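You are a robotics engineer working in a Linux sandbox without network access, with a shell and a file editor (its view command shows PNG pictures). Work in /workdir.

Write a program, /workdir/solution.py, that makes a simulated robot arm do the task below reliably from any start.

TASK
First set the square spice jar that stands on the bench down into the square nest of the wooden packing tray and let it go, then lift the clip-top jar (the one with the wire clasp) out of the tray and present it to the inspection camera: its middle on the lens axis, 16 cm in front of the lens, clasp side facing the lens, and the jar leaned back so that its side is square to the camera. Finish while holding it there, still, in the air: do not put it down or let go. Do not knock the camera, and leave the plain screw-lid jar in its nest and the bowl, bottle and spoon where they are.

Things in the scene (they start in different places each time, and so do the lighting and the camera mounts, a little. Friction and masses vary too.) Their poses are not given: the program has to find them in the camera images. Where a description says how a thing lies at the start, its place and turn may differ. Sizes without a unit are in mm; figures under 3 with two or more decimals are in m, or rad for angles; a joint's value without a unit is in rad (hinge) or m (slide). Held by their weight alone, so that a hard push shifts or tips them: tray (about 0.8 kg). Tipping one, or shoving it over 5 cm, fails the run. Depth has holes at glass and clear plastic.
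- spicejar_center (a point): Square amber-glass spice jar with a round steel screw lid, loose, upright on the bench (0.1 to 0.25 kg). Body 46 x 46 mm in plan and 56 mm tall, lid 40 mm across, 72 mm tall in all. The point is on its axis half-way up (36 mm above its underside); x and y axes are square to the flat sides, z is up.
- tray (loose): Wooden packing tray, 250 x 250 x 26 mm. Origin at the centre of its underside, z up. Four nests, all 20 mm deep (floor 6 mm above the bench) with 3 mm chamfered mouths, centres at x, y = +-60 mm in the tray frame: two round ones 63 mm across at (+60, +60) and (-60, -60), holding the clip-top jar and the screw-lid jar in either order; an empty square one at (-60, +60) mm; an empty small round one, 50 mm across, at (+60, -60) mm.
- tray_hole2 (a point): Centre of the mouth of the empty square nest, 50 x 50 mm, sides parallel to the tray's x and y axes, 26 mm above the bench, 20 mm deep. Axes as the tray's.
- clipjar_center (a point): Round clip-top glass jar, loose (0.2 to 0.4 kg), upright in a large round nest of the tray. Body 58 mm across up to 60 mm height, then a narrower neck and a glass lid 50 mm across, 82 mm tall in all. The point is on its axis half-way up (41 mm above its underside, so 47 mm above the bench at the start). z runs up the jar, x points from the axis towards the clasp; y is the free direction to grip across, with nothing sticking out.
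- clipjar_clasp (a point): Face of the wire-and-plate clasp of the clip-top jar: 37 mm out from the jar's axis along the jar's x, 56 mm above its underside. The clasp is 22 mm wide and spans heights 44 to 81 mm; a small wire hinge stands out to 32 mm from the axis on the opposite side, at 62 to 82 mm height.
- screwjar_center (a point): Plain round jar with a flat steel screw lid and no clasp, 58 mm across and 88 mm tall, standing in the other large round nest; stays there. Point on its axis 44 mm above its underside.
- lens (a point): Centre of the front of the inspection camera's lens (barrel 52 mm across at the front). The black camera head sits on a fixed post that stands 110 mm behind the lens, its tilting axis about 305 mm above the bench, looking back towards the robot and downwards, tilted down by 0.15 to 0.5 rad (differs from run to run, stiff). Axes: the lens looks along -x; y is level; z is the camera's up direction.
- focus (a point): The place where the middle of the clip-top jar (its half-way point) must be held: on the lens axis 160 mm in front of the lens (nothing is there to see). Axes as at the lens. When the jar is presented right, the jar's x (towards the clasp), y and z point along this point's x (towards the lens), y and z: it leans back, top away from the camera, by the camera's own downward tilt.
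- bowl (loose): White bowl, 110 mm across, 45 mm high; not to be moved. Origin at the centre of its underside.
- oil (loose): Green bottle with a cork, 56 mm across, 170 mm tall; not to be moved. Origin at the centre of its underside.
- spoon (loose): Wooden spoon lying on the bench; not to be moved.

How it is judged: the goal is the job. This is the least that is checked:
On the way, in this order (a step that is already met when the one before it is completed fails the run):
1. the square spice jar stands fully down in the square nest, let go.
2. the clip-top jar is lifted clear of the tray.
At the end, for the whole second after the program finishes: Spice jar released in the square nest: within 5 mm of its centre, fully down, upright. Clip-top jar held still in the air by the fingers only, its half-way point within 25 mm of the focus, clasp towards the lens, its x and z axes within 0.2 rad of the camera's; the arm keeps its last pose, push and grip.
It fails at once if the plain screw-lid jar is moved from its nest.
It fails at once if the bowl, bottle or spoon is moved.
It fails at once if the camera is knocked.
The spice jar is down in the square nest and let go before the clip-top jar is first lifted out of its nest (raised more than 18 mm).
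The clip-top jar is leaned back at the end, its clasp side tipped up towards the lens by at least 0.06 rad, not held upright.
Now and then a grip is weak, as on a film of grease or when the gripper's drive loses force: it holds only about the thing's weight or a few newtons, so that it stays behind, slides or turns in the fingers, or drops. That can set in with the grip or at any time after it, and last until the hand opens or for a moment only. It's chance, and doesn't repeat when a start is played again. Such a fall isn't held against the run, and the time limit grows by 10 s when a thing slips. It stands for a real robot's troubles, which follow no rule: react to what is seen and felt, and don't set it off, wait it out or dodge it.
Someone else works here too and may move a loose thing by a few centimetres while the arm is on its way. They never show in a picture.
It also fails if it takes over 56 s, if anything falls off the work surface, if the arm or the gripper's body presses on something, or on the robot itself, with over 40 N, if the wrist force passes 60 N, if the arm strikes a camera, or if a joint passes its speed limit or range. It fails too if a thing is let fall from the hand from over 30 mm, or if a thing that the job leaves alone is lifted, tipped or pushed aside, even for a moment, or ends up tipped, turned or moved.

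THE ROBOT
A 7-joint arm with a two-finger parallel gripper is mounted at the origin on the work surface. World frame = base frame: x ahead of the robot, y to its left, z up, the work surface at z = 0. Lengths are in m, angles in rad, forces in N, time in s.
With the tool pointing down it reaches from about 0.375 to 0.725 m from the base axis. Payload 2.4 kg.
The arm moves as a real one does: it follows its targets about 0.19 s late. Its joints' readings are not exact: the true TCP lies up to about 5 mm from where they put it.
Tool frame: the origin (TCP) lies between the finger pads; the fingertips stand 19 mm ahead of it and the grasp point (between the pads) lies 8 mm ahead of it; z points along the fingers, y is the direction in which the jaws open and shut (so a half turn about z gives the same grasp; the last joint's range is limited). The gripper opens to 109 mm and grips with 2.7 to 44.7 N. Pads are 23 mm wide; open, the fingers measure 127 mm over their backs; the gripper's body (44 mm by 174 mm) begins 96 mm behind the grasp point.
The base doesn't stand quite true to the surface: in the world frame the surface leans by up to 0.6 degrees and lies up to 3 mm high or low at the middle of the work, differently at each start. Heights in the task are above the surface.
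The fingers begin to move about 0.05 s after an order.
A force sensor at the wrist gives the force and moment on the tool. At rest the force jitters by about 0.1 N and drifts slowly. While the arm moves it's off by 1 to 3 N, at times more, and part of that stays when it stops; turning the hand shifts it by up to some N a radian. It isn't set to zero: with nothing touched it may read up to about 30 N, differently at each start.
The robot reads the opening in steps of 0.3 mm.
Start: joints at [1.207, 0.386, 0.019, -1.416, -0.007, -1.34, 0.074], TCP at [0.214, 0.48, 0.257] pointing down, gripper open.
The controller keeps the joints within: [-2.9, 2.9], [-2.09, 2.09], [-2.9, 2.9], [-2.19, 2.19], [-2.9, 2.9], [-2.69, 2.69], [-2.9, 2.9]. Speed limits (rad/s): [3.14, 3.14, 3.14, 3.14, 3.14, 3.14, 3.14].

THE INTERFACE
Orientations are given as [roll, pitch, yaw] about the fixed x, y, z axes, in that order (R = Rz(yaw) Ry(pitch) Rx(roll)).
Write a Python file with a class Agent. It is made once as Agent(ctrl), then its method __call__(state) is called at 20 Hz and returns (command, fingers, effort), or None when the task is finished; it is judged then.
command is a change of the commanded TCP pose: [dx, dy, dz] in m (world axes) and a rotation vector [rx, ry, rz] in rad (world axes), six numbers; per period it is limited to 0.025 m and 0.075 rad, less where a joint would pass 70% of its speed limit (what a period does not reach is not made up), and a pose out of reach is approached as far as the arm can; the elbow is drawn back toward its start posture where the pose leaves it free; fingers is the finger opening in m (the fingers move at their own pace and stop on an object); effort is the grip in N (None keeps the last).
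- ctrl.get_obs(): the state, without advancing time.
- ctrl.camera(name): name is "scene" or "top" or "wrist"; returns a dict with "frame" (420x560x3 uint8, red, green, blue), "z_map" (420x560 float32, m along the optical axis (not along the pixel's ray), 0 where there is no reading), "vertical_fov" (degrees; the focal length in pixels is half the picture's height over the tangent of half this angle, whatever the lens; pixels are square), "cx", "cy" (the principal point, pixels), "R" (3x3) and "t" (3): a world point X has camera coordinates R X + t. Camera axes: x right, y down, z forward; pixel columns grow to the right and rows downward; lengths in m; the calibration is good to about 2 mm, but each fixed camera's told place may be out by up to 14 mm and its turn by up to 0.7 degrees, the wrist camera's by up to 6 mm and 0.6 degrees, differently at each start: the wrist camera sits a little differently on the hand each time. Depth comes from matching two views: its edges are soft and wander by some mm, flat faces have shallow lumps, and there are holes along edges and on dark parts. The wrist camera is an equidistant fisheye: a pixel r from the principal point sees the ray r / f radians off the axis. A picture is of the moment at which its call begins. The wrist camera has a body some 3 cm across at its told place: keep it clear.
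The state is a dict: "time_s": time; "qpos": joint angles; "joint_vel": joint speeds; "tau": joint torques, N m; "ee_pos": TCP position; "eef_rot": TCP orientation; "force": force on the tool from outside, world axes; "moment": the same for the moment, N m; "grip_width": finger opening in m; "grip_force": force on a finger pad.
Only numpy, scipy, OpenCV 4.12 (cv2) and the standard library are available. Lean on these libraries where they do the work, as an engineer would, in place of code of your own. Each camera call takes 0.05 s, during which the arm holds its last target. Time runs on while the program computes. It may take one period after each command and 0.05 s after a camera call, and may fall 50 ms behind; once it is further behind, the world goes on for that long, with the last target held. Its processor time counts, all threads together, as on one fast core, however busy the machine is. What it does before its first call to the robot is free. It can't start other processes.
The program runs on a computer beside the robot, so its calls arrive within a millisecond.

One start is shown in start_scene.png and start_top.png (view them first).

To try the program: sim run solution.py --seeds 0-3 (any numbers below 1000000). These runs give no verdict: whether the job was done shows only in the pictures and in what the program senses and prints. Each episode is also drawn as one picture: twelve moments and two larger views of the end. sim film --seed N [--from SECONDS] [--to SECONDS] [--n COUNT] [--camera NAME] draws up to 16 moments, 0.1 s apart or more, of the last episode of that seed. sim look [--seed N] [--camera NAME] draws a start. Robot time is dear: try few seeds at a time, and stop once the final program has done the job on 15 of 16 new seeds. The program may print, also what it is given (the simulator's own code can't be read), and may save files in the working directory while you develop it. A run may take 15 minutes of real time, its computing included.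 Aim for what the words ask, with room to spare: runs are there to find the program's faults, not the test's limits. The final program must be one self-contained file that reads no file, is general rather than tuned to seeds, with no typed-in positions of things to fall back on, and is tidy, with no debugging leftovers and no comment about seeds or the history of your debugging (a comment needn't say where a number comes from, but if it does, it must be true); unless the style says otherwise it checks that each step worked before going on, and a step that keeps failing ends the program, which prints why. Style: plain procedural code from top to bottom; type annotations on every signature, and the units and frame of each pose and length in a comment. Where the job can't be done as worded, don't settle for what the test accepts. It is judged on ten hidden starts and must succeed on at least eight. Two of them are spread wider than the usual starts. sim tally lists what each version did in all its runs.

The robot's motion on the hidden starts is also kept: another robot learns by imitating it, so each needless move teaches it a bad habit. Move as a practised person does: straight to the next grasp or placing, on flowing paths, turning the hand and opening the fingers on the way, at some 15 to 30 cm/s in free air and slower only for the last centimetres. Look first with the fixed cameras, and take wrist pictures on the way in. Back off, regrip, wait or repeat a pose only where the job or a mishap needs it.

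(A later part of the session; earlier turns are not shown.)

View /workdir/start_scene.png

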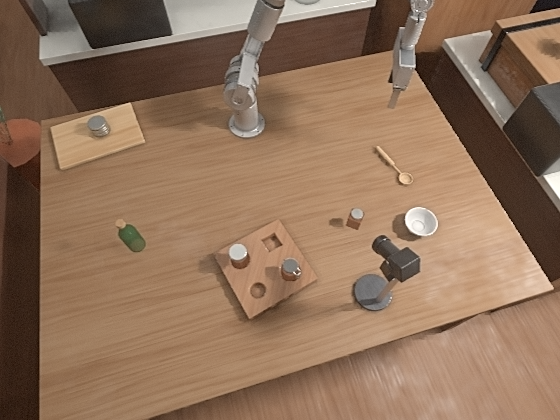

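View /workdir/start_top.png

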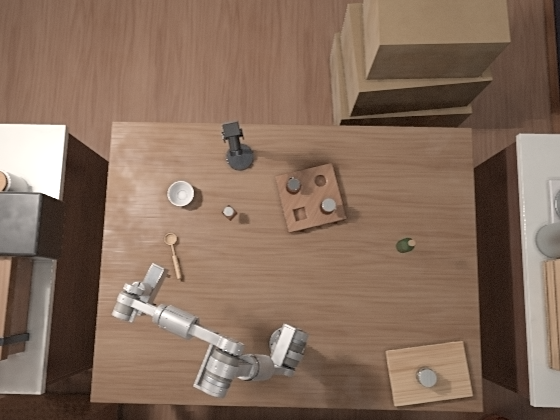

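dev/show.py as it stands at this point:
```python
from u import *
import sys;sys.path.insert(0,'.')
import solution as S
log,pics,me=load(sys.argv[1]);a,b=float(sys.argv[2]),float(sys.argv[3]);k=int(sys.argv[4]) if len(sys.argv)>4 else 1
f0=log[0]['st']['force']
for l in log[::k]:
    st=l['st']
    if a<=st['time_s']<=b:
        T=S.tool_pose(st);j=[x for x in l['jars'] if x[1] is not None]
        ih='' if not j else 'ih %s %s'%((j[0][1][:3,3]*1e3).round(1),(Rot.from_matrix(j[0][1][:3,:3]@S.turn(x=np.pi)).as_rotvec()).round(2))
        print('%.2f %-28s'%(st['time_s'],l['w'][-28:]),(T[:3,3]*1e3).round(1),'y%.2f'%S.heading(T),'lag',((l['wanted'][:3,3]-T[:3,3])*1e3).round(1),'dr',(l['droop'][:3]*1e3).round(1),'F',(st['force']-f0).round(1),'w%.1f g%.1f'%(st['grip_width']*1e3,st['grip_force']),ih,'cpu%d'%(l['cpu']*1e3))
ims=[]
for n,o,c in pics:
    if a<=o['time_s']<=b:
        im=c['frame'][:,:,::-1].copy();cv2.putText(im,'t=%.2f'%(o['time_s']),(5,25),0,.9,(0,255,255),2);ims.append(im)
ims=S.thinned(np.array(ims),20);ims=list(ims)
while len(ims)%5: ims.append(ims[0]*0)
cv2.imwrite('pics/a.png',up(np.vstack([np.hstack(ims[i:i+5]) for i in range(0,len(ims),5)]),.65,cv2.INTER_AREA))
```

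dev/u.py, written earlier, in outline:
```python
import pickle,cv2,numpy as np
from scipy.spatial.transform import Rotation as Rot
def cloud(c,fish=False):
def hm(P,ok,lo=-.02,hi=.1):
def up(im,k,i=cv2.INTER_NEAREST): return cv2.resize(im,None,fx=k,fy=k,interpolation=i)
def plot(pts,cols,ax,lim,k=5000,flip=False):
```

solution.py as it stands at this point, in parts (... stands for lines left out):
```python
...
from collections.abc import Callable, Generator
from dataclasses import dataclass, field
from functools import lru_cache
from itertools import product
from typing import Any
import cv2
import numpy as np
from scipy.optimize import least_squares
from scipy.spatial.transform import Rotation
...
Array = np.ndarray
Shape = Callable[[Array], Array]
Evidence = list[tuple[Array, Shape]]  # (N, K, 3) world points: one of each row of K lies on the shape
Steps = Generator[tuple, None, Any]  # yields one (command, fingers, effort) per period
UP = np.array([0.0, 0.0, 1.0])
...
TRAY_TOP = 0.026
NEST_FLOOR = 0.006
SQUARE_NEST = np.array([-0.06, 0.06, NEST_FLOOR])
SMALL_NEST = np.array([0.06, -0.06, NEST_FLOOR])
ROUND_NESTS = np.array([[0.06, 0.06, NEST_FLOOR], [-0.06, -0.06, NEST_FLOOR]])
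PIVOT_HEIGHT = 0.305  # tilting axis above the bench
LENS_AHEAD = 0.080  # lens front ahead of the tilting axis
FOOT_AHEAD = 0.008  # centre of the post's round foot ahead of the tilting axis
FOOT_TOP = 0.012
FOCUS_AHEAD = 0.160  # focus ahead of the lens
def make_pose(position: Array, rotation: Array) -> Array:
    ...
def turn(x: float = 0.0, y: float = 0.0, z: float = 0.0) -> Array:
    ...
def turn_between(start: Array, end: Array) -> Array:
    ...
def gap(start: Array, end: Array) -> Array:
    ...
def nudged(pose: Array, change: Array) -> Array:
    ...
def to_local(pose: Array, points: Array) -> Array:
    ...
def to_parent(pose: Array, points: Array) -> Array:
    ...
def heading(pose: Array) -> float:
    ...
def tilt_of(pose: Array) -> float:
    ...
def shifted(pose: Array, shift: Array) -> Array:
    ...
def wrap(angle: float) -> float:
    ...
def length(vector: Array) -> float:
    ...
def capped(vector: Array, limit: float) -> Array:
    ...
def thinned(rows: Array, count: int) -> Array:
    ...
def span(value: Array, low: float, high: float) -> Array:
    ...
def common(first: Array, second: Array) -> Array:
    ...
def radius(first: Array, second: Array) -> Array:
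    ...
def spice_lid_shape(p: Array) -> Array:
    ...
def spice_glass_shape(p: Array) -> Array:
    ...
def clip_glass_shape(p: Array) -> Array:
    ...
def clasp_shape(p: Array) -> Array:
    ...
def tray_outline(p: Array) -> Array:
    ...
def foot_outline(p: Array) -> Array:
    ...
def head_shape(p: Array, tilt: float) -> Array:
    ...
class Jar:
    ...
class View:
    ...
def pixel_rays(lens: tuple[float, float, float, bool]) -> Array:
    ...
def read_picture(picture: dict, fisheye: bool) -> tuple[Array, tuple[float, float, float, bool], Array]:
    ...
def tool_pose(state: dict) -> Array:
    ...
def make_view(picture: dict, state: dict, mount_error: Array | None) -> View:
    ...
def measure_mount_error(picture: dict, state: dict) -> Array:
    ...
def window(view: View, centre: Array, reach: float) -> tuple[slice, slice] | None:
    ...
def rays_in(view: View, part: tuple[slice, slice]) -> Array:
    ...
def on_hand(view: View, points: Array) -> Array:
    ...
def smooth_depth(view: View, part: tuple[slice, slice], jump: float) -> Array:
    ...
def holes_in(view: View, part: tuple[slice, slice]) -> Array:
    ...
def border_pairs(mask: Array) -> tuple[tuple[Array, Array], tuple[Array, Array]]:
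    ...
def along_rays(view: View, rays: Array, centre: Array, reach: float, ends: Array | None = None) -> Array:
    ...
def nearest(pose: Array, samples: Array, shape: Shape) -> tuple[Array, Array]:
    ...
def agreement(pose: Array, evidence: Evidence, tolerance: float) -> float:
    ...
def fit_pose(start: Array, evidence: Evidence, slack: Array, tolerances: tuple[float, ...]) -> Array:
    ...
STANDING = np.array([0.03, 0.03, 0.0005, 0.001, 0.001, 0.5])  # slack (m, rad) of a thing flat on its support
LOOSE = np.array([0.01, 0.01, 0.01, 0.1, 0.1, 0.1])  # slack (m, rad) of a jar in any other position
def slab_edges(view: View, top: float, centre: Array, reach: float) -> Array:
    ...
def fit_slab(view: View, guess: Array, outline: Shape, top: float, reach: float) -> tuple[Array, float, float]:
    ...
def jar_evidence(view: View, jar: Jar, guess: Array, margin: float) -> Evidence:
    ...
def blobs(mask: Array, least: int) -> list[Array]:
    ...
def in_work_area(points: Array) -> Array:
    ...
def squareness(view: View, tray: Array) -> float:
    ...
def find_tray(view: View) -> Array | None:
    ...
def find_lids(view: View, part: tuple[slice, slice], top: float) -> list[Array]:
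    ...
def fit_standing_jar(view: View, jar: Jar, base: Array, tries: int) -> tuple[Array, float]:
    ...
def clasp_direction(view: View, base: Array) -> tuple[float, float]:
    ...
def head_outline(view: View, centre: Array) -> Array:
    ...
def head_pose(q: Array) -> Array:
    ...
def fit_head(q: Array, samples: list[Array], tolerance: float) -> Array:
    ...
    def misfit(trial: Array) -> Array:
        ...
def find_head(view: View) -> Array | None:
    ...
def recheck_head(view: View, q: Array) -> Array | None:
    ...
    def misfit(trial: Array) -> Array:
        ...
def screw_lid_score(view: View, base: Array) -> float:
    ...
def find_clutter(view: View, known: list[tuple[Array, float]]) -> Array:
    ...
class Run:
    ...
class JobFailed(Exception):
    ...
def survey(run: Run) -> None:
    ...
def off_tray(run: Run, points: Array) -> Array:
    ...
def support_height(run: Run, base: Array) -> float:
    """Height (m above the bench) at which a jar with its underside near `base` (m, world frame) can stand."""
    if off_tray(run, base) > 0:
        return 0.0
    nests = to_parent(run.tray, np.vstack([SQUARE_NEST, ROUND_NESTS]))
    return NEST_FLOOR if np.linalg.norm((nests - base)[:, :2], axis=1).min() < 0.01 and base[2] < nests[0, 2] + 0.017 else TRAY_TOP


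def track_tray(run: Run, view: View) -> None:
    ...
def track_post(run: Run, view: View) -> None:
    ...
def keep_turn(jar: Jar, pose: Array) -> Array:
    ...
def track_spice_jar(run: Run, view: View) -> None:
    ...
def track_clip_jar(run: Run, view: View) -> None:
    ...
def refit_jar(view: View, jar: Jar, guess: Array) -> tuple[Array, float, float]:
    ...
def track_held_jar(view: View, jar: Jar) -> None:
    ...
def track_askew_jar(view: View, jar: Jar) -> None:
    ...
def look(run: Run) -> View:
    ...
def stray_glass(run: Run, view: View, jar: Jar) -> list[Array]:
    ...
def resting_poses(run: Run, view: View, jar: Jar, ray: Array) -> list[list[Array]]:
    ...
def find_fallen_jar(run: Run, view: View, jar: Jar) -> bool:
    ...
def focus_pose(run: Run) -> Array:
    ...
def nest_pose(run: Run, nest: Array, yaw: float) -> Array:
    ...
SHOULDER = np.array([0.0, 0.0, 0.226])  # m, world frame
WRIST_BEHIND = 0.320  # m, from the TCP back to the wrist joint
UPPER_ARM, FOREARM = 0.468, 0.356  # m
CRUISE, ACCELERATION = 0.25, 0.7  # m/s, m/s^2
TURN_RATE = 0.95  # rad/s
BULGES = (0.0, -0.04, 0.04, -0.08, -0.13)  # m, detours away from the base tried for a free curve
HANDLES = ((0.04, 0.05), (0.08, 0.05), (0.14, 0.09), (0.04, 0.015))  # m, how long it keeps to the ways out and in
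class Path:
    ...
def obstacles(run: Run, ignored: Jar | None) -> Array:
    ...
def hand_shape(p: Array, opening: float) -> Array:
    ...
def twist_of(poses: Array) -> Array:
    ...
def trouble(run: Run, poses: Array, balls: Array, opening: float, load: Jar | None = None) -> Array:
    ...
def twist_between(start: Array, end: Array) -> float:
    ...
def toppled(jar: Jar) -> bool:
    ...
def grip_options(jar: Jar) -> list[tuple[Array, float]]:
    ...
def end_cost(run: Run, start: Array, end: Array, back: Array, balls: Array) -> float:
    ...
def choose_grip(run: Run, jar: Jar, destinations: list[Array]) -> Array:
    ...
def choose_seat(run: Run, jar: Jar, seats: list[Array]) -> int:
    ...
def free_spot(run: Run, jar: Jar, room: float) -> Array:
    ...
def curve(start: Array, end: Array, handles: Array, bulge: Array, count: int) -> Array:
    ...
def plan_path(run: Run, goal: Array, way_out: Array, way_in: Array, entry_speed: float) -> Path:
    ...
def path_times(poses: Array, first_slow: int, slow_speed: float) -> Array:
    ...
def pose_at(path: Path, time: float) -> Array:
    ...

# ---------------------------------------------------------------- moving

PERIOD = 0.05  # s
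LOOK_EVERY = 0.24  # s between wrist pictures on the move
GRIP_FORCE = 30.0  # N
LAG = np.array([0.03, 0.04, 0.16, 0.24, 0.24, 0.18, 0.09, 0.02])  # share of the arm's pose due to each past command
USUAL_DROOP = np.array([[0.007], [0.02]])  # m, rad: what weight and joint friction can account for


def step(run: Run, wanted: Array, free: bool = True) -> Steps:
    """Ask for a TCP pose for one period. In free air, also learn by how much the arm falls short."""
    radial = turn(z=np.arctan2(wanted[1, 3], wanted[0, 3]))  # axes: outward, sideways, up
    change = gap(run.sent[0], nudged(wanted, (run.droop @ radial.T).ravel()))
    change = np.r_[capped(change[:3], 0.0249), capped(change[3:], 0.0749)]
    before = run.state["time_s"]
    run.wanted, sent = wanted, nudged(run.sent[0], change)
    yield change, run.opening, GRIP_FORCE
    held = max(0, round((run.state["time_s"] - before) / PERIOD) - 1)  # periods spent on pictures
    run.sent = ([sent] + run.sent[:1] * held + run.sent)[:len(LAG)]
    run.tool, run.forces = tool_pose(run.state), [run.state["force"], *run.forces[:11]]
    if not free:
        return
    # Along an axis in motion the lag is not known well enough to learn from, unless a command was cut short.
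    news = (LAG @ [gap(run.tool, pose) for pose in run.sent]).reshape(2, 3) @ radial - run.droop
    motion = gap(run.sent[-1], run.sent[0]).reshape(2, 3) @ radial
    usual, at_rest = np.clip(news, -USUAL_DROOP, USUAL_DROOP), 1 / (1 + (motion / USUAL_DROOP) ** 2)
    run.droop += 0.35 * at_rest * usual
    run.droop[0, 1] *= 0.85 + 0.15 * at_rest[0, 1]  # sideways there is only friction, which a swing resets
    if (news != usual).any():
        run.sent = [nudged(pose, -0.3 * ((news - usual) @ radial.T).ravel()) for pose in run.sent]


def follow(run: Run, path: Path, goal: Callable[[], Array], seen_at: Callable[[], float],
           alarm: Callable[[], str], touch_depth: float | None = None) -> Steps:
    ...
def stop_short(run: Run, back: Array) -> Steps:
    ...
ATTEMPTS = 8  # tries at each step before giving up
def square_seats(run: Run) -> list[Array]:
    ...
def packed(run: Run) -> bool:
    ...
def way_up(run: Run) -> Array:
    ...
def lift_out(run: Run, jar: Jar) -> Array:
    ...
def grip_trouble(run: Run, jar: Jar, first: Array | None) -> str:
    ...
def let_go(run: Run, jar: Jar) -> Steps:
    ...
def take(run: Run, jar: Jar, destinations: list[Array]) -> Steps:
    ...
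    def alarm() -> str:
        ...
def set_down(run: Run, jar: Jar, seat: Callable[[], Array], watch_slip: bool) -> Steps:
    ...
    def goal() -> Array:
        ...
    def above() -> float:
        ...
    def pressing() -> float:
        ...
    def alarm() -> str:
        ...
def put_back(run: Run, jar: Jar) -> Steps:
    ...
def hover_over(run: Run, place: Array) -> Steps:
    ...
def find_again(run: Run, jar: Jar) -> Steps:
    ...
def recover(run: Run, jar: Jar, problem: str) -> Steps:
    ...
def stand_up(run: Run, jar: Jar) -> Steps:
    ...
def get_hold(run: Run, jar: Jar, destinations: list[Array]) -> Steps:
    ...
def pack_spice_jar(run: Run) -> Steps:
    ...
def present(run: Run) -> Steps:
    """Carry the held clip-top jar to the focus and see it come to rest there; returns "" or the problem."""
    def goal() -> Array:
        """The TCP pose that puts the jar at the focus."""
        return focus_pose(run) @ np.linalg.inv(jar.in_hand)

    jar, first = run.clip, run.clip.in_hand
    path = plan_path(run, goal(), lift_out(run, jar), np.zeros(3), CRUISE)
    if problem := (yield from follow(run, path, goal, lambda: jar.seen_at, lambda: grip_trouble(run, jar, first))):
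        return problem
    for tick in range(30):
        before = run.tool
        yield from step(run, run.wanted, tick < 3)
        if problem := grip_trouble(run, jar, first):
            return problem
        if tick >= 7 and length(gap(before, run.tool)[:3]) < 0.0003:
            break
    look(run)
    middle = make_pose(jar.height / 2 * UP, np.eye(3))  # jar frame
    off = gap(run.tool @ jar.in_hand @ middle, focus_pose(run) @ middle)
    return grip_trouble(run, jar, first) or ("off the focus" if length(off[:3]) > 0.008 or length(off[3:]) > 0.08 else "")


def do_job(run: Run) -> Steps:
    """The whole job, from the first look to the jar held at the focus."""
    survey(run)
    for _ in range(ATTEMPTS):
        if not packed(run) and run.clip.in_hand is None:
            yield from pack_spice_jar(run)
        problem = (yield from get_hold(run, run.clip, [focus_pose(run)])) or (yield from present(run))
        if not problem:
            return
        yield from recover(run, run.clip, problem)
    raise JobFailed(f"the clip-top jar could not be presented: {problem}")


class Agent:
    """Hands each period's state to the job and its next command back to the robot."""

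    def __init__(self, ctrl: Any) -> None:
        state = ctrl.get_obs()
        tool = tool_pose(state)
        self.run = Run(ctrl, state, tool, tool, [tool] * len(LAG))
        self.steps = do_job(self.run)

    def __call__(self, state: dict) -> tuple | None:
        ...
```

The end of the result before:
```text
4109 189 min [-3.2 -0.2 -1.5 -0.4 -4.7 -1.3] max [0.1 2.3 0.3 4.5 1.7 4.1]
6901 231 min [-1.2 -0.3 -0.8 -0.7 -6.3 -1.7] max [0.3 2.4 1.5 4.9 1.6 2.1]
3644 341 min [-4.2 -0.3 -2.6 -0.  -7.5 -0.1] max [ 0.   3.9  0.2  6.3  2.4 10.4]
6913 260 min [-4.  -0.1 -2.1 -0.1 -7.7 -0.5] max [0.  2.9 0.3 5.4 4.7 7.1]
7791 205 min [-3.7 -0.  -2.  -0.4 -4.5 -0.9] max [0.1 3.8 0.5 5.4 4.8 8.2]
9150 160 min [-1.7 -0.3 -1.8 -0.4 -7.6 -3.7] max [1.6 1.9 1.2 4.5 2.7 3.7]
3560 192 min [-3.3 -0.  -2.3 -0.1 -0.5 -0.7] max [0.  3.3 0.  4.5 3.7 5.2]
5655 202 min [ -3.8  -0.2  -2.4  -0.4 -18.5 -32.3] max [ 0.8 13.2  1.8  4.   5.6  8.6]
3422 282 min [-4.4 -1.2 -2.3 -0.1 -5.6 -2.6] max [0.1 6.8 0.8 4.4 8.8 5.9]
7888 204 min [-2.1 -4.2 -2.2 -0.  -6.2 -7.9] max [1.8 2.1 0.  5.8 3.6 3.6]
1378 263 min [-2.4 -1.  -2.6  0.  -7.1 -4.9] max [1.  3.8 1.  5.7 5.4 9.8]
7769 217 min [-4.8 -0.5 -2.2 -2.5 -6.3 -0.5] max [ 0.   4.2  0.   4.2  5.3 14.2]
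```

```bash
cd /workdir && python3 - <<'E'
s=open('solution.py').read()
def rep(a,b):
    global s
    assert s.count(a)==1,(s.count(a),a)
    s=s.replace(a,b)
rep('''USUAL_DROOP = np.array([[0.007], [0.02]])  # m, rad: what weight and joint friction can account for
''','''MOST_DROOP = np.array([[0.0045, 0.003, 0.003], [0.012, 0.012, 0.012]])  # m, rad: from weight and joint friction
LAG_DOUBT = np.array([[0.007], [0.02]])  # m, rad: how far a moving hand may be from where LAG puts it
''')
rep('''    usual, at_rest = np.clip(news, -USUAL_DROOP, USUAL_DROOP), 1 / (1 + (motion / USUAL_DROOP) ** 2)
    run.droop += 0.35 * at_rest * usual
    run.droop[0, 1] *= 0.85 + 0.15 * at_rest[0, 1]  # sideways there is only friction, which a swing resets
    if (news != usual).any():
        run.sent = [nudged(pose, -0.3 * ((news - usual) @ radial.T).ravel()) for pose in run.sent]
''','''    usual, at_rest = np.clip(news, -LAG_DOUBT, LAG_DOUBT), 1 / (1 + (motion / LAG_DOUBT) ** 2)
    droop = run.droop + 0.35 * at_rest * usual
    droop[0, 1] *= 0.85 + 0.15 * at_rest[0, 1]  # sideways there is only friction, which a swing resets
    run.droop = np.clip(droop, -MOST_DROOP, MOST_DROOP)
    cut = 0.3 * (news - usual) + droop - run.droop  # m, rad: commanded but never carried out
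    if cut.any():
        run.sent = [nudged(pose, -(cut @ radial.T).ravel()) for pose in run.sent]
''')
rep('''    return NEST_FLOOR if np.linalg.norm((nests - base)[:, :2], axis=1).min() < 0.01 and base[2] < nests[0, 2] + 0.017 else TRAY_TOP
''','''    over_nest = np.linalg.norm((nests - base)[:, :2], axis=1).min() < 0.01
    return NEST_FLOOR if over_nest and base[2] < nests[0, 2] + 0.017 else TRAY_TOP
''')
rep('''    return grip_trouble(run, jar, first) or ("off the focus" if length(off[:3]) > 0.008 or length(off[3:]) > 0.08 else "")
''','''    if problem := grip_trouble(run, jar, first):
        return problem
    return "off the focus" if length(off[:3]) > 0.01 or length(off[3:]) > 0.08 else ""
''')
rep('''    """Hands each period's state to the job and its next command back to the robot."""

    def __init__(self, ctrl: Any) -> None:
''','''    """Hands each period's state to the job and its next command back to the robot."""

    def __init__(self, ctrl: Any) -> None:
''')
open('solution.py','w').write(s)
E
awk 'length>120{print FILENAME": "FNR}' solution.py
python3 - <<'E'
import ast,re
s=open('/workdir/solution.py').read();t=ast.parse(s)
for n in ast.walk(t):
    if isinstance(n,ast.FunctionDef):
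        if len(re.findall(r'\b'+n.name+r'\b',s))<2: print('unused',n.name)
        if n.returns is None or any(a.annotation is None and a.arg!='self' for a in n.args.args): print('annot',n.name)
for n in t.body:
    if isinstance(n,ast.Assign):
        for x in ast.walk(n.targets[0]):
            if isinstance(x,ast.Name) and len(re.findall(r'\b'+x.id+r'\b',s))<2: print('unused',x.id)
E
echo '{"drop":{"jar":"spice","after":1.1,"for":0.5,"how":"open"}}' > dev/cfg.json; sim run dev/wrap.py --seeds 14
```

```text
unused __init__
unused __call__
seed 14: ran (27.22 s, 0.27 s of it while the program computed)
  peaks (forces smoothed over 0.04 s; joint_speed as a share of its limit): {'wrist_N': 7.54, 'joint_speed': 0.46}
  printed:
    4.4 s, spice jar: slipped
    15.8 s, spice jar: slipped
    finished at 25.77 spice off [-1.2 -0.4  0. ]
    log 5626
seed 14 drawn, picture: /workdir/pics/film_33_14.png
1 run
```

View /workdir/pics/film_33_14.png

```bash
cd /workdir && python3 dev/show.py 5626 3.5 26 4
```

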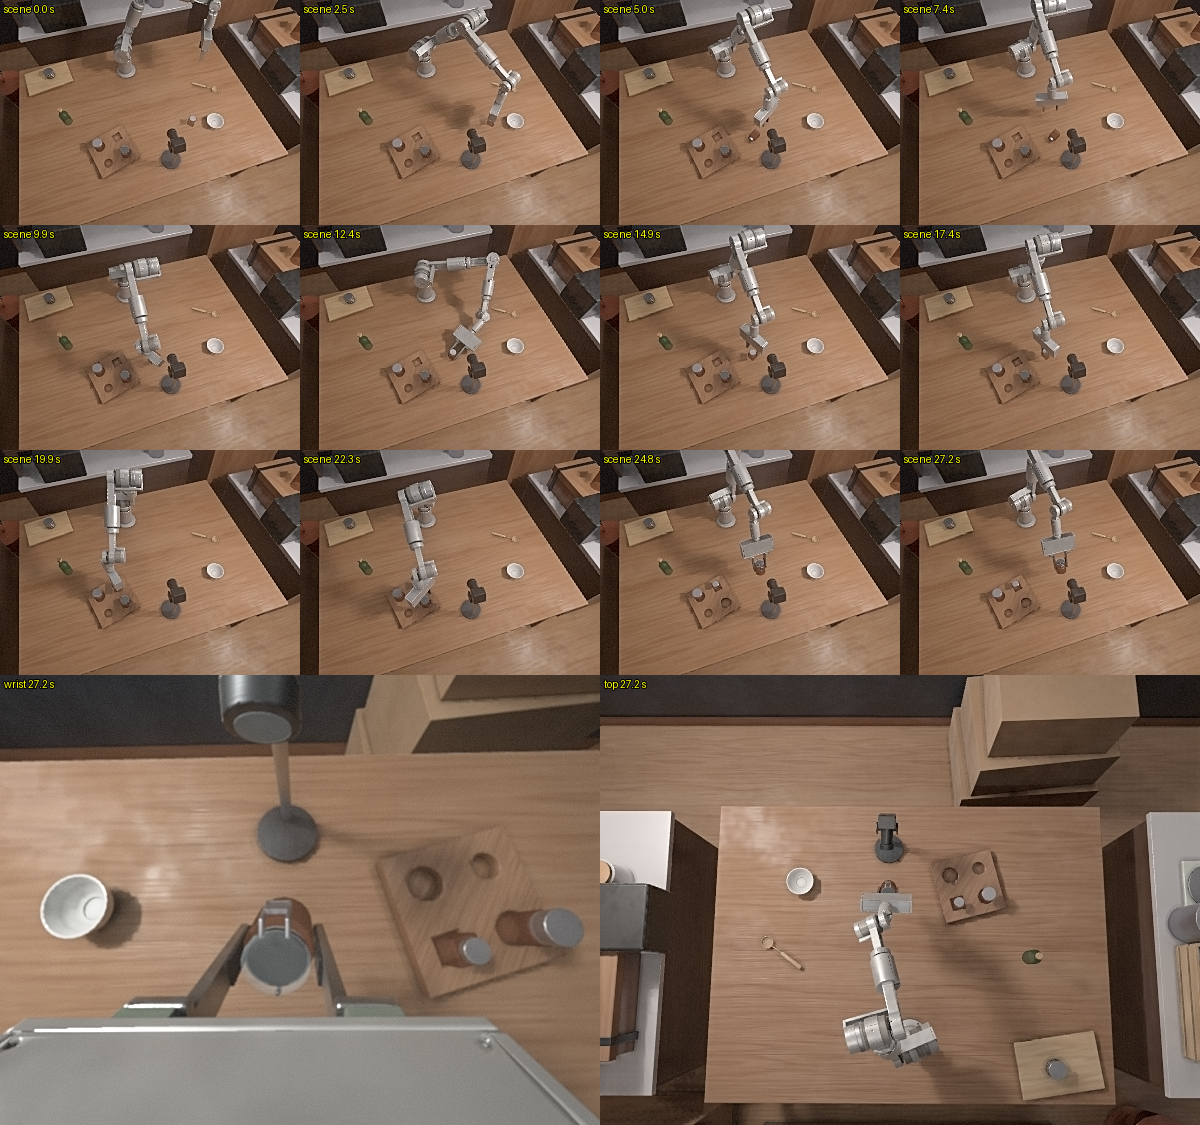

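```text
3.64 ck_spice_jar/set_down/follow [566.7 298.9  64. ] y0.80 lag [ -1.9 -60.2  22.5] dr [-0.3  0.1 -1.2] F [-1.6  3.7 -3.8] w45.9 g30.0 ih [ 0.6 -0.6 46.7] [ 0.  0. -0.] cpu19
3.89 ck_spice_jar/set_down/follow [566.2 248.6  83.6] y0.73 lag [ -6.  -71.1  14.1] dr [-0.3  0.  -1.2] F [-0.4  1.5 -2.2] w45.9 g30.0 ih [ 0.5 -0.7 46.8] [ 0.01 -0.   -0.  ] cpu31
4.14 ck_spice_jar/set_down/follow [563.3 185.8  96. ] y0.66 lag [ -7.9 -69.9  10. ] dr [-0.4  0.  -1.2] F [-1.5 -0.3 -2.6] w45.9 g30.0 ih [ 0.4 -0.5 46.7] [ 0.   -0.   -0.01] cpu29
4.39 /recover/put_back/stop_short [558.2 126.4 105.1] y0.60 lag [0. 0. 0.] dr [-0.5  0.  -1.2] F [-0.3  1.6 -1.5] w49.0 g0.0 ih [ 0.4 -0.6 55.1] [ 0.   -0.01  0.  ] cpu27
4.69 ver/put_back/set_down/follow [557.5 112.5 107.8] y0.58 lag [ 0.5 10.4 -2.8] dr [-0.8 -0.  -1.4] F [-0.7 -0.5 -1.5] w57.9 g0.0 ih [ 0.4 -0.6 55.1] [ 0.   -0.01  0.  ] cpu1
4.94 ver/put_back/set_down/follow [558.6 122.  105.7] y0.59 lag [ -2.1 -31.8 -11.7] dr [-1.  -0.2 -2.1] F [-0.3  0.5 -0.1] w42.1 g0.0 ih [ 0.4 -0.6 55.1] [ 0.   -0.01  0.  ] cpu1
5.14 spice_jar/recover/stop_short [557.4  96.3  96.4] y0.56 lag [ 1.2 16.3  5.8] dr [-1.3 -0.2 -2. ] F [ 1.2  0.1 -2. ] w21.9 g0.0 ih [ 0.4 -0.6 55.1] [ 0.   -0.01  0.  ] cpu0
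5.34 ack_spice_jar/recover/let_go [557.2 111.5  98.4] y0.58 lag [1.3 1.1 3.8] dr [-1.3 -0.2 -2. ] F [-0.6  2.3 -1. ] w30.1 g0.0  cpu0
5.54 pack_spice_jar/recover       [557.8 112.3  99.5] y0.58 lag [0.7 0.3 2.7] dr [-1.3 -0.2 -2. ] F [ 0.1 -0.4 -0.4] w58.9 g0.0  cpu0
5.74 pack_spice_jar/recover       [558.4 111.9 100.8] y0.58 lag [0.2 0.7 1.4] dr [-0.9  0.2 -0.4] F [ 0.2  0.1 -0.4] w85.4 g0.0  cpu0
5.94 et_hold/stand_up/take/follow [559.5 112.4 103.2] y0.58 lag [-1.   0.2  0.5] dr [-1.5  0.7 -1.2] F [-0.5  0.  -0. ] w88.0 g0.0  cpu125
6.32 et_hold/stand_up/take/follow [557.1 112.7 105.4] y0.59 lag [-0.9 -0.9 20.5] dr [-1.1  0.2 -1.4] F [-0.5  0.4 -0.3] w76.5 g0.0  cpu1
6.57 et_hold/stand_up/take/follow [553.2 111.3 124.7] y0.53 lag [-27.  -11.5  11.2] dr [-0.1 -0.  -1.4] F [ 0.  -0.   0.9] w76.0 g0.0  cpu1
6.82 et_hold/stand_up/take/follow [524.3  98.  136.5] y0.34 lag [-44.6 -19.7   2.8] dr [-0.1  0.2 -1.4] F [-0.8 -0.8 -1.8] w76.0 g0.0  cpu1
7.07 et_hold/stand_up/take/follow [482.   79.9 139.6] y0.12 lag [-27.3 -22.6  -2.7] dr [-0.2  0.  -1.8] F [-0.9  0.6 -0.9] w76.0 g0.0  cpu1
7.32 et_hold/stand_up/take/follow [459.3  59.6 137.2] y-0.12 lag [  1.8 -18.9  -5.4] dr [-0.6 -0.1 -2. ] F [-1.3  1.1 -0.1] w76.0 g0.0  cpu1
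7.57 et_hold/stand_up/take/follow [465.3  42.8 132.2] y-0.36 lag [ 33.8 -13.5  -8.7] dr [-1.5 -0.3 -2.5] F [-0.1  0.8 -1. ] w76.0 g0.0  cpu1
7.82 et_hold/stand_up/take/follow [503.6  30.5 123.8] y-0.59 lag [ 53.5  -7.2 -13.2] dr [-1.5 -0.3 -2.8] F [ 0.3  2.1 -0.8] w76.0 g0.0  cpu1
8.07 et_hold/stand_up/take/follow [559.6  23.  110.1] y-0.83 lag [ 37.3   0.2 -15.2] dr [-1.5 -0.1 -3. ] F [ 1.3  1.9 -0.5] w76.0 g0.0  cpu1
8.32 et_hold/stand_up/take/follow [593.5  21.6  94. ] y-1.01 lag [  4.8   8.4 -23.8] dr [-1.4  1.  -3. ] F [ 0.3 -0.2  0.4] w76.0 g0.0  cpu1
8.57 et_hold/stand_up/take/follow [598.4  31.4  68.4] y-1.05 lag [ -5.1   7.6 -27.6] dr [-1.1  0.8 -3. ] F [ 0.4  0.2 -1.8] w76.0 g0.0  cpu1
8.82 e_jar/get_hold/stand_up/take [593.4  39.9  40.5] y-1.05 lag [-1.1  1.  -6.4] dr [-1.4  0.2 -2.9] F [-0.2  0.5 -0.1] w76.0 g0.0  cpu0
9.02 e_jar/get_hold/stand_up/take [592.1  42.2  33.3] y-1.05 lag [ 0.1 -1.3  0.8] dr [-1.3 -0.6 -2.4] F [ 0.3  1.  -0.1] w66.8 g0.0  cpu0
9.22 old/stand_up/set_down/follow [591.4  41.9  30.7] y-1.05 lag [ 0.9 -0.9  6. ] dr [-1.3 -0.6 -2.4] F [-0.1  0.8  0.2] w45.9 g29.9 ih [-25.4   0.   14.5] [-0.   -1.2  -0.01] cpu42
9.47 old/stand_up/set_down/follow [591.6  39.6  34.1] y-1.06 lag [ 0.6  1.4 31.4] dr [-0.7  0.  -0.8] F [ 0.7  0.5 -2.2] w45.9 g29.9 ih [-25.4  -0.1  14.3] [ 0.01 -1.2  -0.01] cpu36
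9.72 old/stand_up/set_down/follow [591.8  39.9  60.1] y-1.06 lag [-0.2  1.  36. ] dr [ 0.2  1.2 -0.8] F [ 0.5  0.8 -3.1] w45.9 g29.9 ih [-25.4  -0.2  14.2] [ 0.01 -1.2  -0.02] cpu24
9.97 old/stand_up/set_down/follow [593.7  40.3  92. ] y-1.06 lag [-15.6   0.5   9. ] dr [-1.1  1.4 -0.8] F [ 0.5 -0.3 -2.4] w45.9 g29.9 ih [-25.4  -0.1  14.3] [ 0.01 -1.2  -0.02] cpu26
10.22 old/stand_up/set_down/follow [581.1  40.8  99.9] y-1.07 lag [-26.6  -0.1   0.7] dr [-1.2  1.  -0.6] F [ 0.1  0.6 -2.4] w45.9 g29.9 ih [-25.5  -0.1  14.4] [ 0.01 -1.2  -0.01] cpu30
10.47 old/stand_up/set_down/follow [558.4  43.6 100.4] y-1.07 lag [-21.3  -2.3  -3.9] dr [-1.3 -2.7 -0.6] F [-0.4 -0.5 -2.2] w45.9 g29.9 ih [-25.5   0.1  14.4] [-0.   -1.2  -0.01] cpu28
10.72 old/stand_up/set_down/follow [539.9  39.4  97.6] y-1.07 lag [-9.3  3.6 -7.6] dr [-1.2 -2.  -0.5] F [ 1.8 -1.  -3.2] w45.9 g29.9 ih [-25.6   0.1  14.4] [-0.   -1.2  -0.01] cpu28
10.97 old/stand_up/set_down/follow [531.8  40.1  90.8] y-1.07 lag [ 3.   5.5 -8.8] dr [-1.3 -1.7 -0.6] F [ 0.6 -0.5 -1.9] w45.9 g30.0 ih [-27.4  -0.1  14.9] [ 0.   -1.22 -0.02] cpu34
11.22 old/stand_up/set_down/follow [534.   43.9  81.2] y-1.07 lag [12.1  4.6 -9.8] dr [-1.1 -2.   0. ] F [-0.1  0.4 -2.6] w45.9 g30.0 ih [-27.5   0.   15.1] [-0.   -1.22 -0.02] cpu32
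11.47 old/stand_up/set_down/follow [542.8  47.4  70.7] y-1.08 lag [  9.6   2.3 -10.6] dr [-0.8 -2.2  0.7] F [-0.2  0.1 -2.6] w45.9 g30.0 ih [-27.3  -0.   15. ] [ 0.01 -1.21 -0.02] cpu27
11.72 old/stand_up/set_down/follow [550.3  51.3  59.4] y-1.09 lag [  2.4  -1.7 -13.8] dr [-0.3 -3.   1.2] F [ 0.3 -0.1 -2. ] w45.9 g30.0 ih [-27.5   0.1  14.6] [ 0.   -1.22 -0.02] cpu24
11.97 old/stand_up/set_down/follow [553.8  48.6  50.9] y-1.10 lag [ -1.    1.  -16.7] dr [-0.8 -2.2  1.1] F [ 0.8  0.3 -1.8] w45.9 g30.0 ih [-27.5   0.1  14.8] [ 0.01 -1.22 -0.02] cpu25
12.22 r/get_hold/stand_up/set_down [555.1  45.8  38.8] y-1.10 lag [-2.3  3.8 -4.6] dr [-1.  -1.4  0.9] F [ 0.3  0.1 -2.5] w45.9 g30.0 ih [-27.5   0.1  14.8] [ 0.01 -1.22 -0.02] cpu0
12.42 r/get_hold/stand_up/set_down [554.5  46.8  35.3] y-1.08 lag [-1.7  2.8 -2.3] dr [-1.  -1.4  0.9] F [-0.   0.  -2.2] w45.9 g30.0 ih [-27.5   0.1  14.8] [ 0.01 -1.22 -0.02] cpu0
12.67 old/stand_up/set_down/let_go [553.5  46.3  35.8] y-1.08 lag [-0.7  3.3 -0.7] dr [-1.  -1.4  0.9] F [-0.1 -0.1  0.5] w49.0 g0.0  cpu0
12.92 ice_jar/get_hold/take/follow [550.6  45.8  38.4] y-1.08 lag [-7.9 21.9  4.3] dr [-0.2  0.5 -0.9] F [ 0.3  0.5 -0.4] w75.2 g0.0  cpu2
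13.17 ice_jar/get_hold/take/follow [541.4  67.8  44.8] y-1.09 lag [-21.6  41.1  15.3] dr [ 0.2  0.4 -1.2] F [ 1.7  0.6 -0.7] w76.0 g0.0  cpu1
13.42 ice_jar/get_hold/take/follow [521.5 109.3  58.8] y-1.08 lag [-8.6 11.3  9.8] dr [ 0.   0.2 -1.2] F [-0.5  0.5 -1.7] w76.0 g0.0  cpu1
13.67 ice_jar/get_hold/take/follow [514.3 121.8  69.4] y-1.09 lag [  3.8 -10.7  16.4] dr [-0.9 -0.7 -1. ] F [ 0.8  0.4 -1.4] w76.0 g0.0  cpu1
13.92 ice_jar/get_hold/take/follow [519.1 108.3  85.7] y-1.09 lag [  9.1 -15.4  16.4] dr [-1.  -0.5 -1. ] F [ 1.4 -0.7 -1.4] w76.0 g0.0  cpu1
14.17 ice_jar/get_hold/take/follow [526.7  88.5 100.5] y-1.08 lag [ 13.1 -16.9  14.3] dr [-0.4 -0.2 -0.7] F [-0.4 -1.1 -0.9] w76.0 g0.0  cpu1
14.42 ice_jar/get_hold/take/follow [537.2  67.1 112.8] y-1.07 lag [ 13.7 -16.2   5.8] dr [ 0.1 -0.1 -0.2] F [-1.3 -0.4  0.1] w76.0 g0.0  cpu1
14.67 ice_jar/get_hold/take/follow [548.5  46.2 117.1] y-1.07 lag [  6.9  -4.2 -10.8] dr [0.8 0.1 0.7] F [-0.9 -2.2  1.1] w76.0 g0.0  cpu1
14.92 ice_jar/get_hold/take/follow [555.5  40.  107.5] y-1.07 lag [ -0.5   1.7 -33.2] dr [1.  1.  0.4] F [-0.3  0.3  1.6] w76.0 g0.0  cpu2
15.17 ice_jar/get_hold/take/follow [557.1  42.2  76.5] y-1.07 lag [ -2.1  -1.  -25.7] dr [-0.7  0.9  0.3] F [-0.7 -0.1  0.6] w76.0 g0.0  cpu1
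15.37 pack_spice_jar/get_hold/take [555.9  41.4  56.3] y-1.06 lag [-0.9 -0.2 -6.8] dr [-1.2  1.   0.1] F [-0.2  0.1 -0.7] w76.0 g0.0  cpu0
15.57 pack_spice_jar/get_hold/take [555.3  40.9  51.5] y-1.06 lag [-0.2  0.3 -2.1] dr [-1.2  1.  -0.4] F [ 0.1 -0.1  0.3] w52.8 g0.0  cpu0
15.82 /recover/put_back/stop_short [555.4  40.8  51. ] y-1.06 lag [0. 0. 0.] dr [-1.4  1.2 -1.2] F [-0.8  0.7  2.2] w45.9 g22.5 ih [ 0.  -0.4 47.7] [0. 0. 0.] cpu0
16.07 _jar/recover/put_back/let_go [555.3  40.7  50.6] y-1.06 lag [0.1 0.2 0.4] dr [-1.4  1.2 -1.2] F [-0.1  0.9  0.4] w45.9 g6.5  cpu0
16.32 pack_spice_jar/get_hold/take [554.7  40.2  50.2] y-1.06 lag [ 0.6  0.6 -0.8] dr [-1.   1.5 -0.9] F [-0.1  0.2 -0.2] w73.7 g0.0  cpu0
16.52 pack_spice_jar/get_hold/take [555.2  40.5  49.7] y-1.06 lag [ 0.2  0.4 -0.3] dr [-0.9  1.7 -0.8] F [-0.1  0.1 -0.3] w66.8 g0.0  cpu1
16.72 ck_spice_jar/set_down/follow [555.2  40.8  49.5] y-1.06 lag [ 0.1 -0.   1. ] dr [-0.9  1.7 -0.8] F [0.  0.2 0.7] w45.9 g30.0 ih [-0.1 -0.3 46.1] [ 0. -0.  0.] cpu28
16.97 ck_spice_jar/set_down/follow [555.   41.   49.9] y-1.06 lag [ -0.6 -10.4  25. ] dr [-0.8  1.6 -0.7] F [ 0.8  0.3 -2.6] w45.9 g30.0 ih [-0.1 -0.4 46.1] [ 0. -0.  0.] cpu25
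17.22 ck_spice_jar/set_down/follow [554.4  36.3  69.9] y-1.07 lag [ -5.4 -59.7  30.1] dr [ 0.5  0.8 -0.6] F [-0.3  2.2 -3. ] w45.9 g30.0 ih [-0.1 -0.3 46.2] [ 0. -0.  0.] cpu25
17.47 ck_spice_jar/set_down/follow [552.  -14.2  96.3] y-1.12 lag [ -8.8 -69.4  18.6] dr [-1.2  0.5 -0.6] F [ 0.9  1.1 -3.4] w45.9 g30.0 ih [ 0.  -0.2 46.2] [ 0. -0. -0.] cpu23
17.72 ck_spice_jar/set_down/follow [544.2 -75.7 112.9] y-1.19 lag [ -6.6 -69.5   7.8] dr [-1.7  0.3 -0.7] F [-0.1  1.3 -1.7] w45.9 g30.0 ih [-0.1 -0.4 46.1] [ 0.   -0.    0.01] cpu26
17.97 ck_spice_jar/set_down/follow [ 537.8 -138.   122.2] y-1.25 lag [ -4.5 -51.2 -15.6] dr [-1.8  0.1 -1.8] F [ 0.9  0.7 -1.6] w45.9 g30.0 ih [ 0.3 -0.  46.1] [-0.01  0.   -0.  ] cpu24
18.22 ck_spice_jar/set_down/follow [ 533.2 -184.4  111.2] y-1.30 lag [  0.1  -6.4 -21.2] dr [-1.8  0.1 -2. ] F [-0.1 -0.4 -2.8] w45.9 g30.0 ih [ 0.1 -0.2 46.2] [-0. -0.  0.] cpu23
18.47 ck_spice_jar/set_down/follow [ 533.7 -191.6   92.7] y-1.31 lag [ -0.1   0.8 -11.3] dr [-2.5  0.7 -2.1] F [ 0.7 -0.5 -2.9] w45.9 g30.0 ih [ 0.1 -0.2 46.2] [-0. -0.  0.] cpu1
18.67 ck_spice_jar/set_down/follow [ 533.3 -190.5   82. ] y-1.31 lag [ 0.3 -0.3 -9.1] dr [-2.1  0.4 -2. ] F [ 0.1  0.1 -1.9] w45.9 g30.0 ih [ 0.1 -0.2 46.2] [-0. -0.  0.] cpu1
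18.87 ck_spice_jar/set_down/follow [ 533.2 -190.9   73.1] y-1.31 lag [  0.4   0.1 -12.1] dr [-2.   0.5 -1.9] F [-0.1  0.4 -2.4] w45.9 g30.0 ih [ 0.1 -0.2 46.2] [-0. -0.  0.] cpu1
19.07 pack_spice_jar/set_down      [ 533.  -191.    62.3] y-1.31 lag [ 0.5  0.3 -5.9] dr [-2.   0.5 -1.9] F [ 0.1  0.1 -2.9] w45.9 g30.0 ih [ 0.1 -0.2 46.2] [-0. -0.  0.] cpu1
19.32 ck_spice_jar/set_down/let_go [ 533.  -191.1   56.4] y-1.31 lag [0.5 0.3 0.9] dr [-2.   0.5 -1.9] F [ 0.   0.5 -0.7] w45.9 g30.0  cpu0
19.57 get_hold/take/follow         [ 532.9 -191.3   56.1] y-1.31 lag [ 0.6  0.5 15.3] dr [-1.9  0.9 -1.5] F [-0.4  0.1 -0.2] w76.2 g0.0  cpu0
19.82 get_hold/take/follow         [ 531.8 -190.5   74.5] y-1.31 lag [ 1.7 -0.2 36.2] dr [-0.   1.1 -1.3] F [-0.   1.1 -0.6] w88.0 g0.0  cpu1
20.07 get_hold/take/follow         [ 535.9 -190.9  108.6] y-1.28 lag [ 5.4  2.1 16.7] dr [-1.3  1.  -1.3] F [0.4 1.7 0.1] w88.0 g0.0  cpu1
20.32 get_hold/take/follow         [ 542.1 -188.3  125.1] y-1.09 lag [12.6  4.  11.3] dr [-1.3  0.7 -1.1] F [ 0.6  0.3 -0.6] w88.0 g0.0  cpu1
20.57 get_hold/take/follow         [ 555.3 -184.3  137. ] y-0.85 lag [14.5  4.6  6.7] dr [-1.2  0.5 -1.1] F [ 0.4  0.4 -0.7] w88.0 g0.0  cpu1
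20.82 get_hold/take/follow         [ 570.4 -180.   146.3] y-0.61 lag [15.8  5.1  2.1] dr [-1.2  0.5 -2. ] F [-0.7  0.7 -0.1] w88.0 g0.0  cpu1
21.07 get_hold/take/follow         [ 587.1 -175.3  150.1] y-0.38 lag [15.5  5.2  0.5] dr [-1.3  0.5 -3. ] F [0.  0.7 0.1] w88.0 g0.0  cpu1
21.32 get_hold/take/follow         [ 603.9 -170.6  151.1] y-0.14 lag [15.7  2.2 -1.3] dr [-1.3  0.5 -3. ] F [ 0.4  0.  -0.5] w88.0 g0.0  cpu1
21.57 get_hold/take/follow         [ 620.8 -169.   149.7] y0.08 lag [14.   3.6 -4.6] dr [-1.3  0.6 -3. ] F [ 0.2 -0.2 -1.6] w88.0 g0.0  cpu1
21.82 get_hold/take/follow         [ 634.8 -168.2  144.3] y0.30 lag [11.1  5.9 -9.9] dr [-1.3  1.3 -3. ] F [ 1.9  1.4 -0.9] w88.0 g0.0  cpu1
22.07 get_hold/take/follow         [ 645.  -164.7  133.5] y0.54 lag [  3.6   2.9 -20.9] dr [-1.3  2.1 -3. ] F [ 0.8 -0.2 -0.7] w88.0 g0.0  cpu1
22.32 get_hold/take/follow         [ 649.5 -164.3  110.6] y0.63 lag [ -0.9   2.1 -30.5] dr [-2.3  3.  -3. ] F [ 0.4 -0.2 -0.3] w88.0 g0.0  cpu1
22.57 get_hold/take/follow         [ 648.5 -160.8   76.5] y0.66 lag [  0.2  -1.6 -15.8] dr [-2.3  2.3 -2.9] F [ 0.7  0.3 -0.4] w88.0 g0.0  cpu1
22.77 get_hold/take                [ 648.4 -160.6   61.5] y0.67 lag [ 0.3 -1.8 -0.7] dr [-1.8  1.2 -2.7] F [ 0.1  0.4 -0.4] w84.9 g0.0  cpu0
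22.97 get_hold/take                [ 648.8 -162.1   58.7] y0.67 lag [-0.  -0.4  2. ] dr [-1.7  1.  -2.4] F [ 1.8 -1.1  0.9] w57.6 g11.5  cpu0
23.22 present/follow               [ 648.1 -161.7   58.8] y0.67 lag [ 0.6 -0.7 15.9] dr [-1.3  0.7 -1.1] F [ 0.4  0.4 -2.2] w57.6 g30.0 ih [-0.1 -1.  48.8] [ 0.   -0.   -0.01] cpu1
23.47 present/follow               [ 647.4 -161.8   72.2] y0.66 lag [-4.1 13.5 35.1] dr [-0.4  0.6 -0.8] F [ 0.2 -0.7 -4.9] w57.6 g30.0 ih [-0.1 -0.9 48.7] [ 0. -0. -0.] cpu1
23.72 present/follow               [ 643.  -144.9  107.3] y0.59 lag [-18.7  46.8  29.6] dr [-0.5  0.3 -0.8] F [ 0.7 -2.8 -4.8] w57.6 g30.0 ih [-0.8 -0.9 48.4] [ 0.   -0.01  0.  ] cpu1
23.97 present/follow               [625.  -94.5 137.1] y0.47 lag [-21.4  50.2  23.9] dr [-0.5  0.2 -0.8] F [-0.9 -1.7 -4.4] w57.6 g30.0 ih [-0.6 -1.2 48.5] [ 0.01 -0.01 -0.01] cpu1
24.22 present/follow               [604.4 -40.3 161.3] y0.34 lag [-21.9  51.1  21.1] dr [-0.6  0.1 -0.8] F [-0.6  0.4 -3.5] w57.6 g30.0 ih [-0.7 -1.3 48.5] [ 0.01 -0.01 -0.01] cpu1
24.47 present/follow               [582.7  17.5 182.4] y0.22 lag [-21.4  48.1  19.4] dr [-0.7  0.  -0.8] F [-0.1  1.4 -3.5] w57.6 g30.0 ih [-1.1 -1.  48.4] [ 0.01 -0.02 -0.01] cpu1
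24.72 present/follow               [562.2  67.6 200. ] y0.09 lag [-10.8  23.6  10.1] dr [-0.9 -0.  -0.6] F [-0.4  0.1 -3.9] w57.6 g30.0 ih [-1.  -0.9 48.3] [ 0.   -0.01 -0.01] cpu1
24.97 present                      [552.4  89.6 207.4] y0.01 lag [-1.4  2.4  2.8] dr [-1.3  0.1  0.5] F [ 0.4  0.4 -3.2] w57.6 g30.0 ih [-1.1 -0.9 48.4] [ 0.01 -0.02 -0.02] cpu0
25.17 present                      [552.   89.9 209.2] y-0.01 lag [-1.   2.2  1.1] dr [-1.3  0.2  0.9] F [ 0.4  0.2 -3.6] w57.6 g30.0 ih [-1.1 -0.9 48.4] [ 0.01 -0.02 -0.02] cpu0
25.37 present                      [552.7  86.9 209.8] y-0.02 lag [-1.6  5.1  0.4] dr [-1.3  0.2  0.9] F [-0.3 -0.3 -4.4] w57.6 g30.0 ih [-1.1 -0.9 48.4] [ 0.01 -0.02 -0.02] cpu0
25.57 present                      [553.2  83.7 210.3] y-0.03 lag [-2.2  8.3 -0. ] dr [-1.3  0.2  0.9] F [-0.4 -0.3 -3.9] w57.6 g30.0 ih [-1.1 -0.9 48.4] [ 0.01 -0.02 -0.02] cpu0
25.77                              [552.8  85.2 210.4] y-0.02 lag [-1.8  6.8 -0.1] dr [-1.3  0.2  0.9] F [-0.6  0.2 -3.8] w57.6 g30.0 ih [-1.2 -0.7 48.3] [ 0.   -0.02 -0.01] cpu28
```

```bash
cd /workdir && cat > dev/end.py <<'E'
from u import *
import sys,pickle
np.set_printoptions(linewidth=200,suppress=True)
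for tag in sys.argv[1:]:
    log=pickle.load(open('data/run_%s.pkl'%tag,'rb'))[0];print(tag)
    L=[l for l in log if l['w'].startswith('present')][-24::2]
    for l in L:
        st=l['st'];print('%.2f'%st['time_s'],l['w'],(st['ee_pos']*1e3).round(1),st['qpos'].round(2),st['joint_vel'].round(3))
E
python3 dev/end.py 5626 7769 7888
```

```text
5626
24.47 present/follow [582.7  17.5 182.4] [ 0.    0.37  0.1  -1.7  -0.01 -0.77 -0.12] [ 0.742 -0.402 -0.343 -0.525 -0.179  0.513  1.201]
24.62 present/follow [569.   48.1 194.3] [ 0.13  0.32  0.04 -1.78 -0.05 -0.69  0.07] [ 0.868 -0.277 -0.339 -0.375 -0.328  0.395  1.09 ]
24.72 present/follow [562.2  67.6 200. ] [ 0.21  0.29  0.   -1.81 -0.09 -0.65  0.19] [ 0.805 -0.21  -0.403 -0.339 -0.479  0.358  1.266]
24.87 present [554.6  85.  205.7] [ 0.31  0.27 -0.05 -1.85 -0.16 -0.61  0.35] [ 0.475 -0.085 -0.254 -0.174 -0.3    0.209  0.744]
24.97 present [552.4  89.6 207.4] [ 0.35  0.26 -0.07 -1.86 -0.18 -0.59  0.41] [ 0.266 -0.033 -0.169 -0.094 -0.178  0.114  0.419]
25.07 present [551.6  91.1 208.3] [ 0.37  0.26 -0.08 -1.87 -0.19 -0.58  0.44] [ 0.134 -0.009 -0.114 -0.041 -0.109  0.082  0.203]
25.17 present [552.   89.9 209.2] [ 0.38  0.26 -0.09 -1.87 -0.2  -0.58  0.45] [ 0.067 -0.002 -0.088 -0.022 -0.058  0.045  0.101]
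25.27 present [552.3  88.3 209.5] [ 0.38  0.26 -0.1  -1.88 -0.21 -0.57  0.46] [ 0.027  0.    -0.051 -0.007 -0.019  0.024  0.033]
25.37 present [552.7  86.9 209.8] [ 0.39  0.26 -0.11 -1.88 -0.21 -0.57  0.46] [ 0.004 -0.001 -0.035 -0.001 -0.     0.013  0.005]
25.47 present [553.   85.3 210.1] [ 0.39  0.26 -0.11 -1.88 -0.21 -0.57  0.46] [-0.006  0.001 -0.026 -0.     0.001  0.007  0.   ]
25.57 present [553.2  83.7 210.3] [ 0.39  0.26 -0.11 -1.88 -0.21 -0.57  0.46] [ 0.023 -0.003 -0.027 -0.002  0.009  0.001 -0.023]
25.67 present [553.   84.6 210.4] [ 0.39  0.26 -0.11 -1.88 -0.21 -0.57  0.46] [ 0.028  0.002 -0.016 -0.     0.014  0.005 -0.01 ]
7769
10.17 present/follow [470.4 -22.4 195.6] [ 0.27  0.28 -0.2  -1.8  -0.09 -0.94  0.9 ] [ 0.493 -0.132  0.208 -0.045 -0.19   0.046  0.193]
10.27 present/follow [473.7  -1.3 200.2] [ 0.32  0.27 -0.18 -1.81 -0.12 -0.94  0.93] [ 0.405 -0.065  0.189  0.002 -0.331  0.006  0.314]
10.42 present/follow [478.   37.5 205. ] [ 0.39  0.27 -0.15 -1.8  -0.16 -0.94  0.97] [ 0.423 -0.024  0.232  0.042 -0.176 -0.004  0.128]
10.52 present/follow [481.2  58.5 207.9] [ 0.43  0.26 -0.14 -1.8  -0.19 -0.94  0.99] [ 0.366 -0.001  0.171  0.025 -0.318  0.085  0.274]
10.67 present/follow [487.1  97.  212.8] [ 0.5   0.26 -0.11 -1.8  -0.23 -0.92  1.02] [ 0.414 -0.007  0.206  0.023 -0.245  0.096  0.169]
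10.77 present/follow [490.8 119.  215.5] [ 0.53  0.27 -0.1  -1.79 -0.26 -0.91  1.04] [ 0.349  0.036  0.146  0.02  -0.344  0.195  0.203]
10.92 present/follow [496.9 156.8 217.9] [ 0.59  0.27 -0.08 -1.79 -0.31 -0.88  1.06] [ 0.435  0.051  0.105  0.009 -0.27   0.187  0.078]
11.02 present/follow [500.4 178.1 219.3] [ 0.62  0.28 -0.07 -1.79 -0.34 -0.85  1.06] [ 0.278  0.037  0.075 -0.    -0.302  0.292 -0.003]
11.17 present [504.8 200.1 219.8] [ 0.65  0.28 -0.06 -1.8  -0.38 -0.81  1.05] [ 0.125  0.019  0.014 -0.059 -0.148  0.181 -0.041]
11.27 present [505.7 205.3 219.2] [ 0.66  0.28 -0.06 -1.8  -0.39 -0.8   1.05] [ 0.063  0.013  0.    -0.035 -0.068  0.1   -0.021]
11.37 present [506.1 207.8 218.6] [ 0.67  0.29 -0.06 -1.81 -0.39 -0.79  1.05] [ 0.041  0.016 -0.032 -0.006 -0.024  0.036 -0.013]
11.47 present [506.5 208.2 218.2] [ 0.67  0.29 -0.06 -1.81 -0.39 -0.79  1.05] [ 0.036  0.016 -0.035 -0.     0.002  0.007 -0.012]
7888
9.32 present/follow [577.5 -35.4 179.9] [ 0.05  0.49 -0.03 -1.5  -0.04 -1.05  0.5 ] [-0.12  -0.284  0.191 -0.053 -0.139 -0.02  -0.837]
9.47 present/follow [577.1 -36.2 198.2] [ 0.03  0.45 -0.01 -1.51 -0.06 -1.05  0.38] [-0.146 -0.217  0.185 -0.027 -0.04  -0.052 -0.783]
9.57 present/follow [576.6 -36.1 210.4] [ 0.01  0.43  0.02 -1.51 -0.06 -1.06  0.28] [-0.208 -0.263  0.234 -0.032 -0.004 -0.015 -1.083]
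9.72 present/follow [576.3 -36.6 227.1] [-0.02  0.39  0.05 -1.51 -0.06 -1.06  0.14] [-0.223 -0.185  0.204 -0.002  0.072 -0.058 -0.89 ]
9.82 present/follow [575.3 -36.3 237.2] [-0.04  0.37  0.07 -1.51 -0.05 -1.07  0.02] [-0.299 -0.198  0.239 -0.     0.146 -0.053 -1.226]
9.97 present/follow [573.7 -39.4 248.8] [-0.09  0.35  0.1  -1.51 -0.03 -1.07 -0.13] [-0.281 -0.111  0.18   0.012  0.167 -0.035 -0.92 ]
10.07 present/follow [573.6 -41.5 254. ] [-0.11  0.34  0.12 -1.51 -0.01 -1.08 -0.23] [-0.251 -0.07   0.138  0.025  0.157 -0.024 -0.932]
10.22 present [573.8 -43.3 257.9] [-0.13  0.33  0.13 -1.51  0.01 -1.08 -0.31] [-0.061 -0.012  0.045  0.02   0.059 -0.02  -0.303]
10.32 present [575.  -41.6 259. ] [-0.14  0.33  0.13 -1.5   0.01 -1.08 -0.33] [ 0.008 -0.001  0.01   0.034  0.065  0.    -0.103]
10.42 present [576.3 -39.8 260.3] [-0.13  0.33  0.13 -1.5   0.02 -1.08 -0.34] [ 0.013 -0.    -0.005  0.029  0.029  0.002 -0.052]
10.52 present [577.  -39.4 261.2] [-0.13  0.33  0.13 -1.5   0.02 -1.08 -0.34] [ 0.021 -0.    -0.036  0.019  0.022 -0.002 -0.025]
10.62 present [577.3 -39.7 261.8] [-0.13  0.33  0.12 -1.5   0.02 -1.08 -0.34] [ 0.02   0.    -0.04   0.013  0.018 -0.    -0.016]
```

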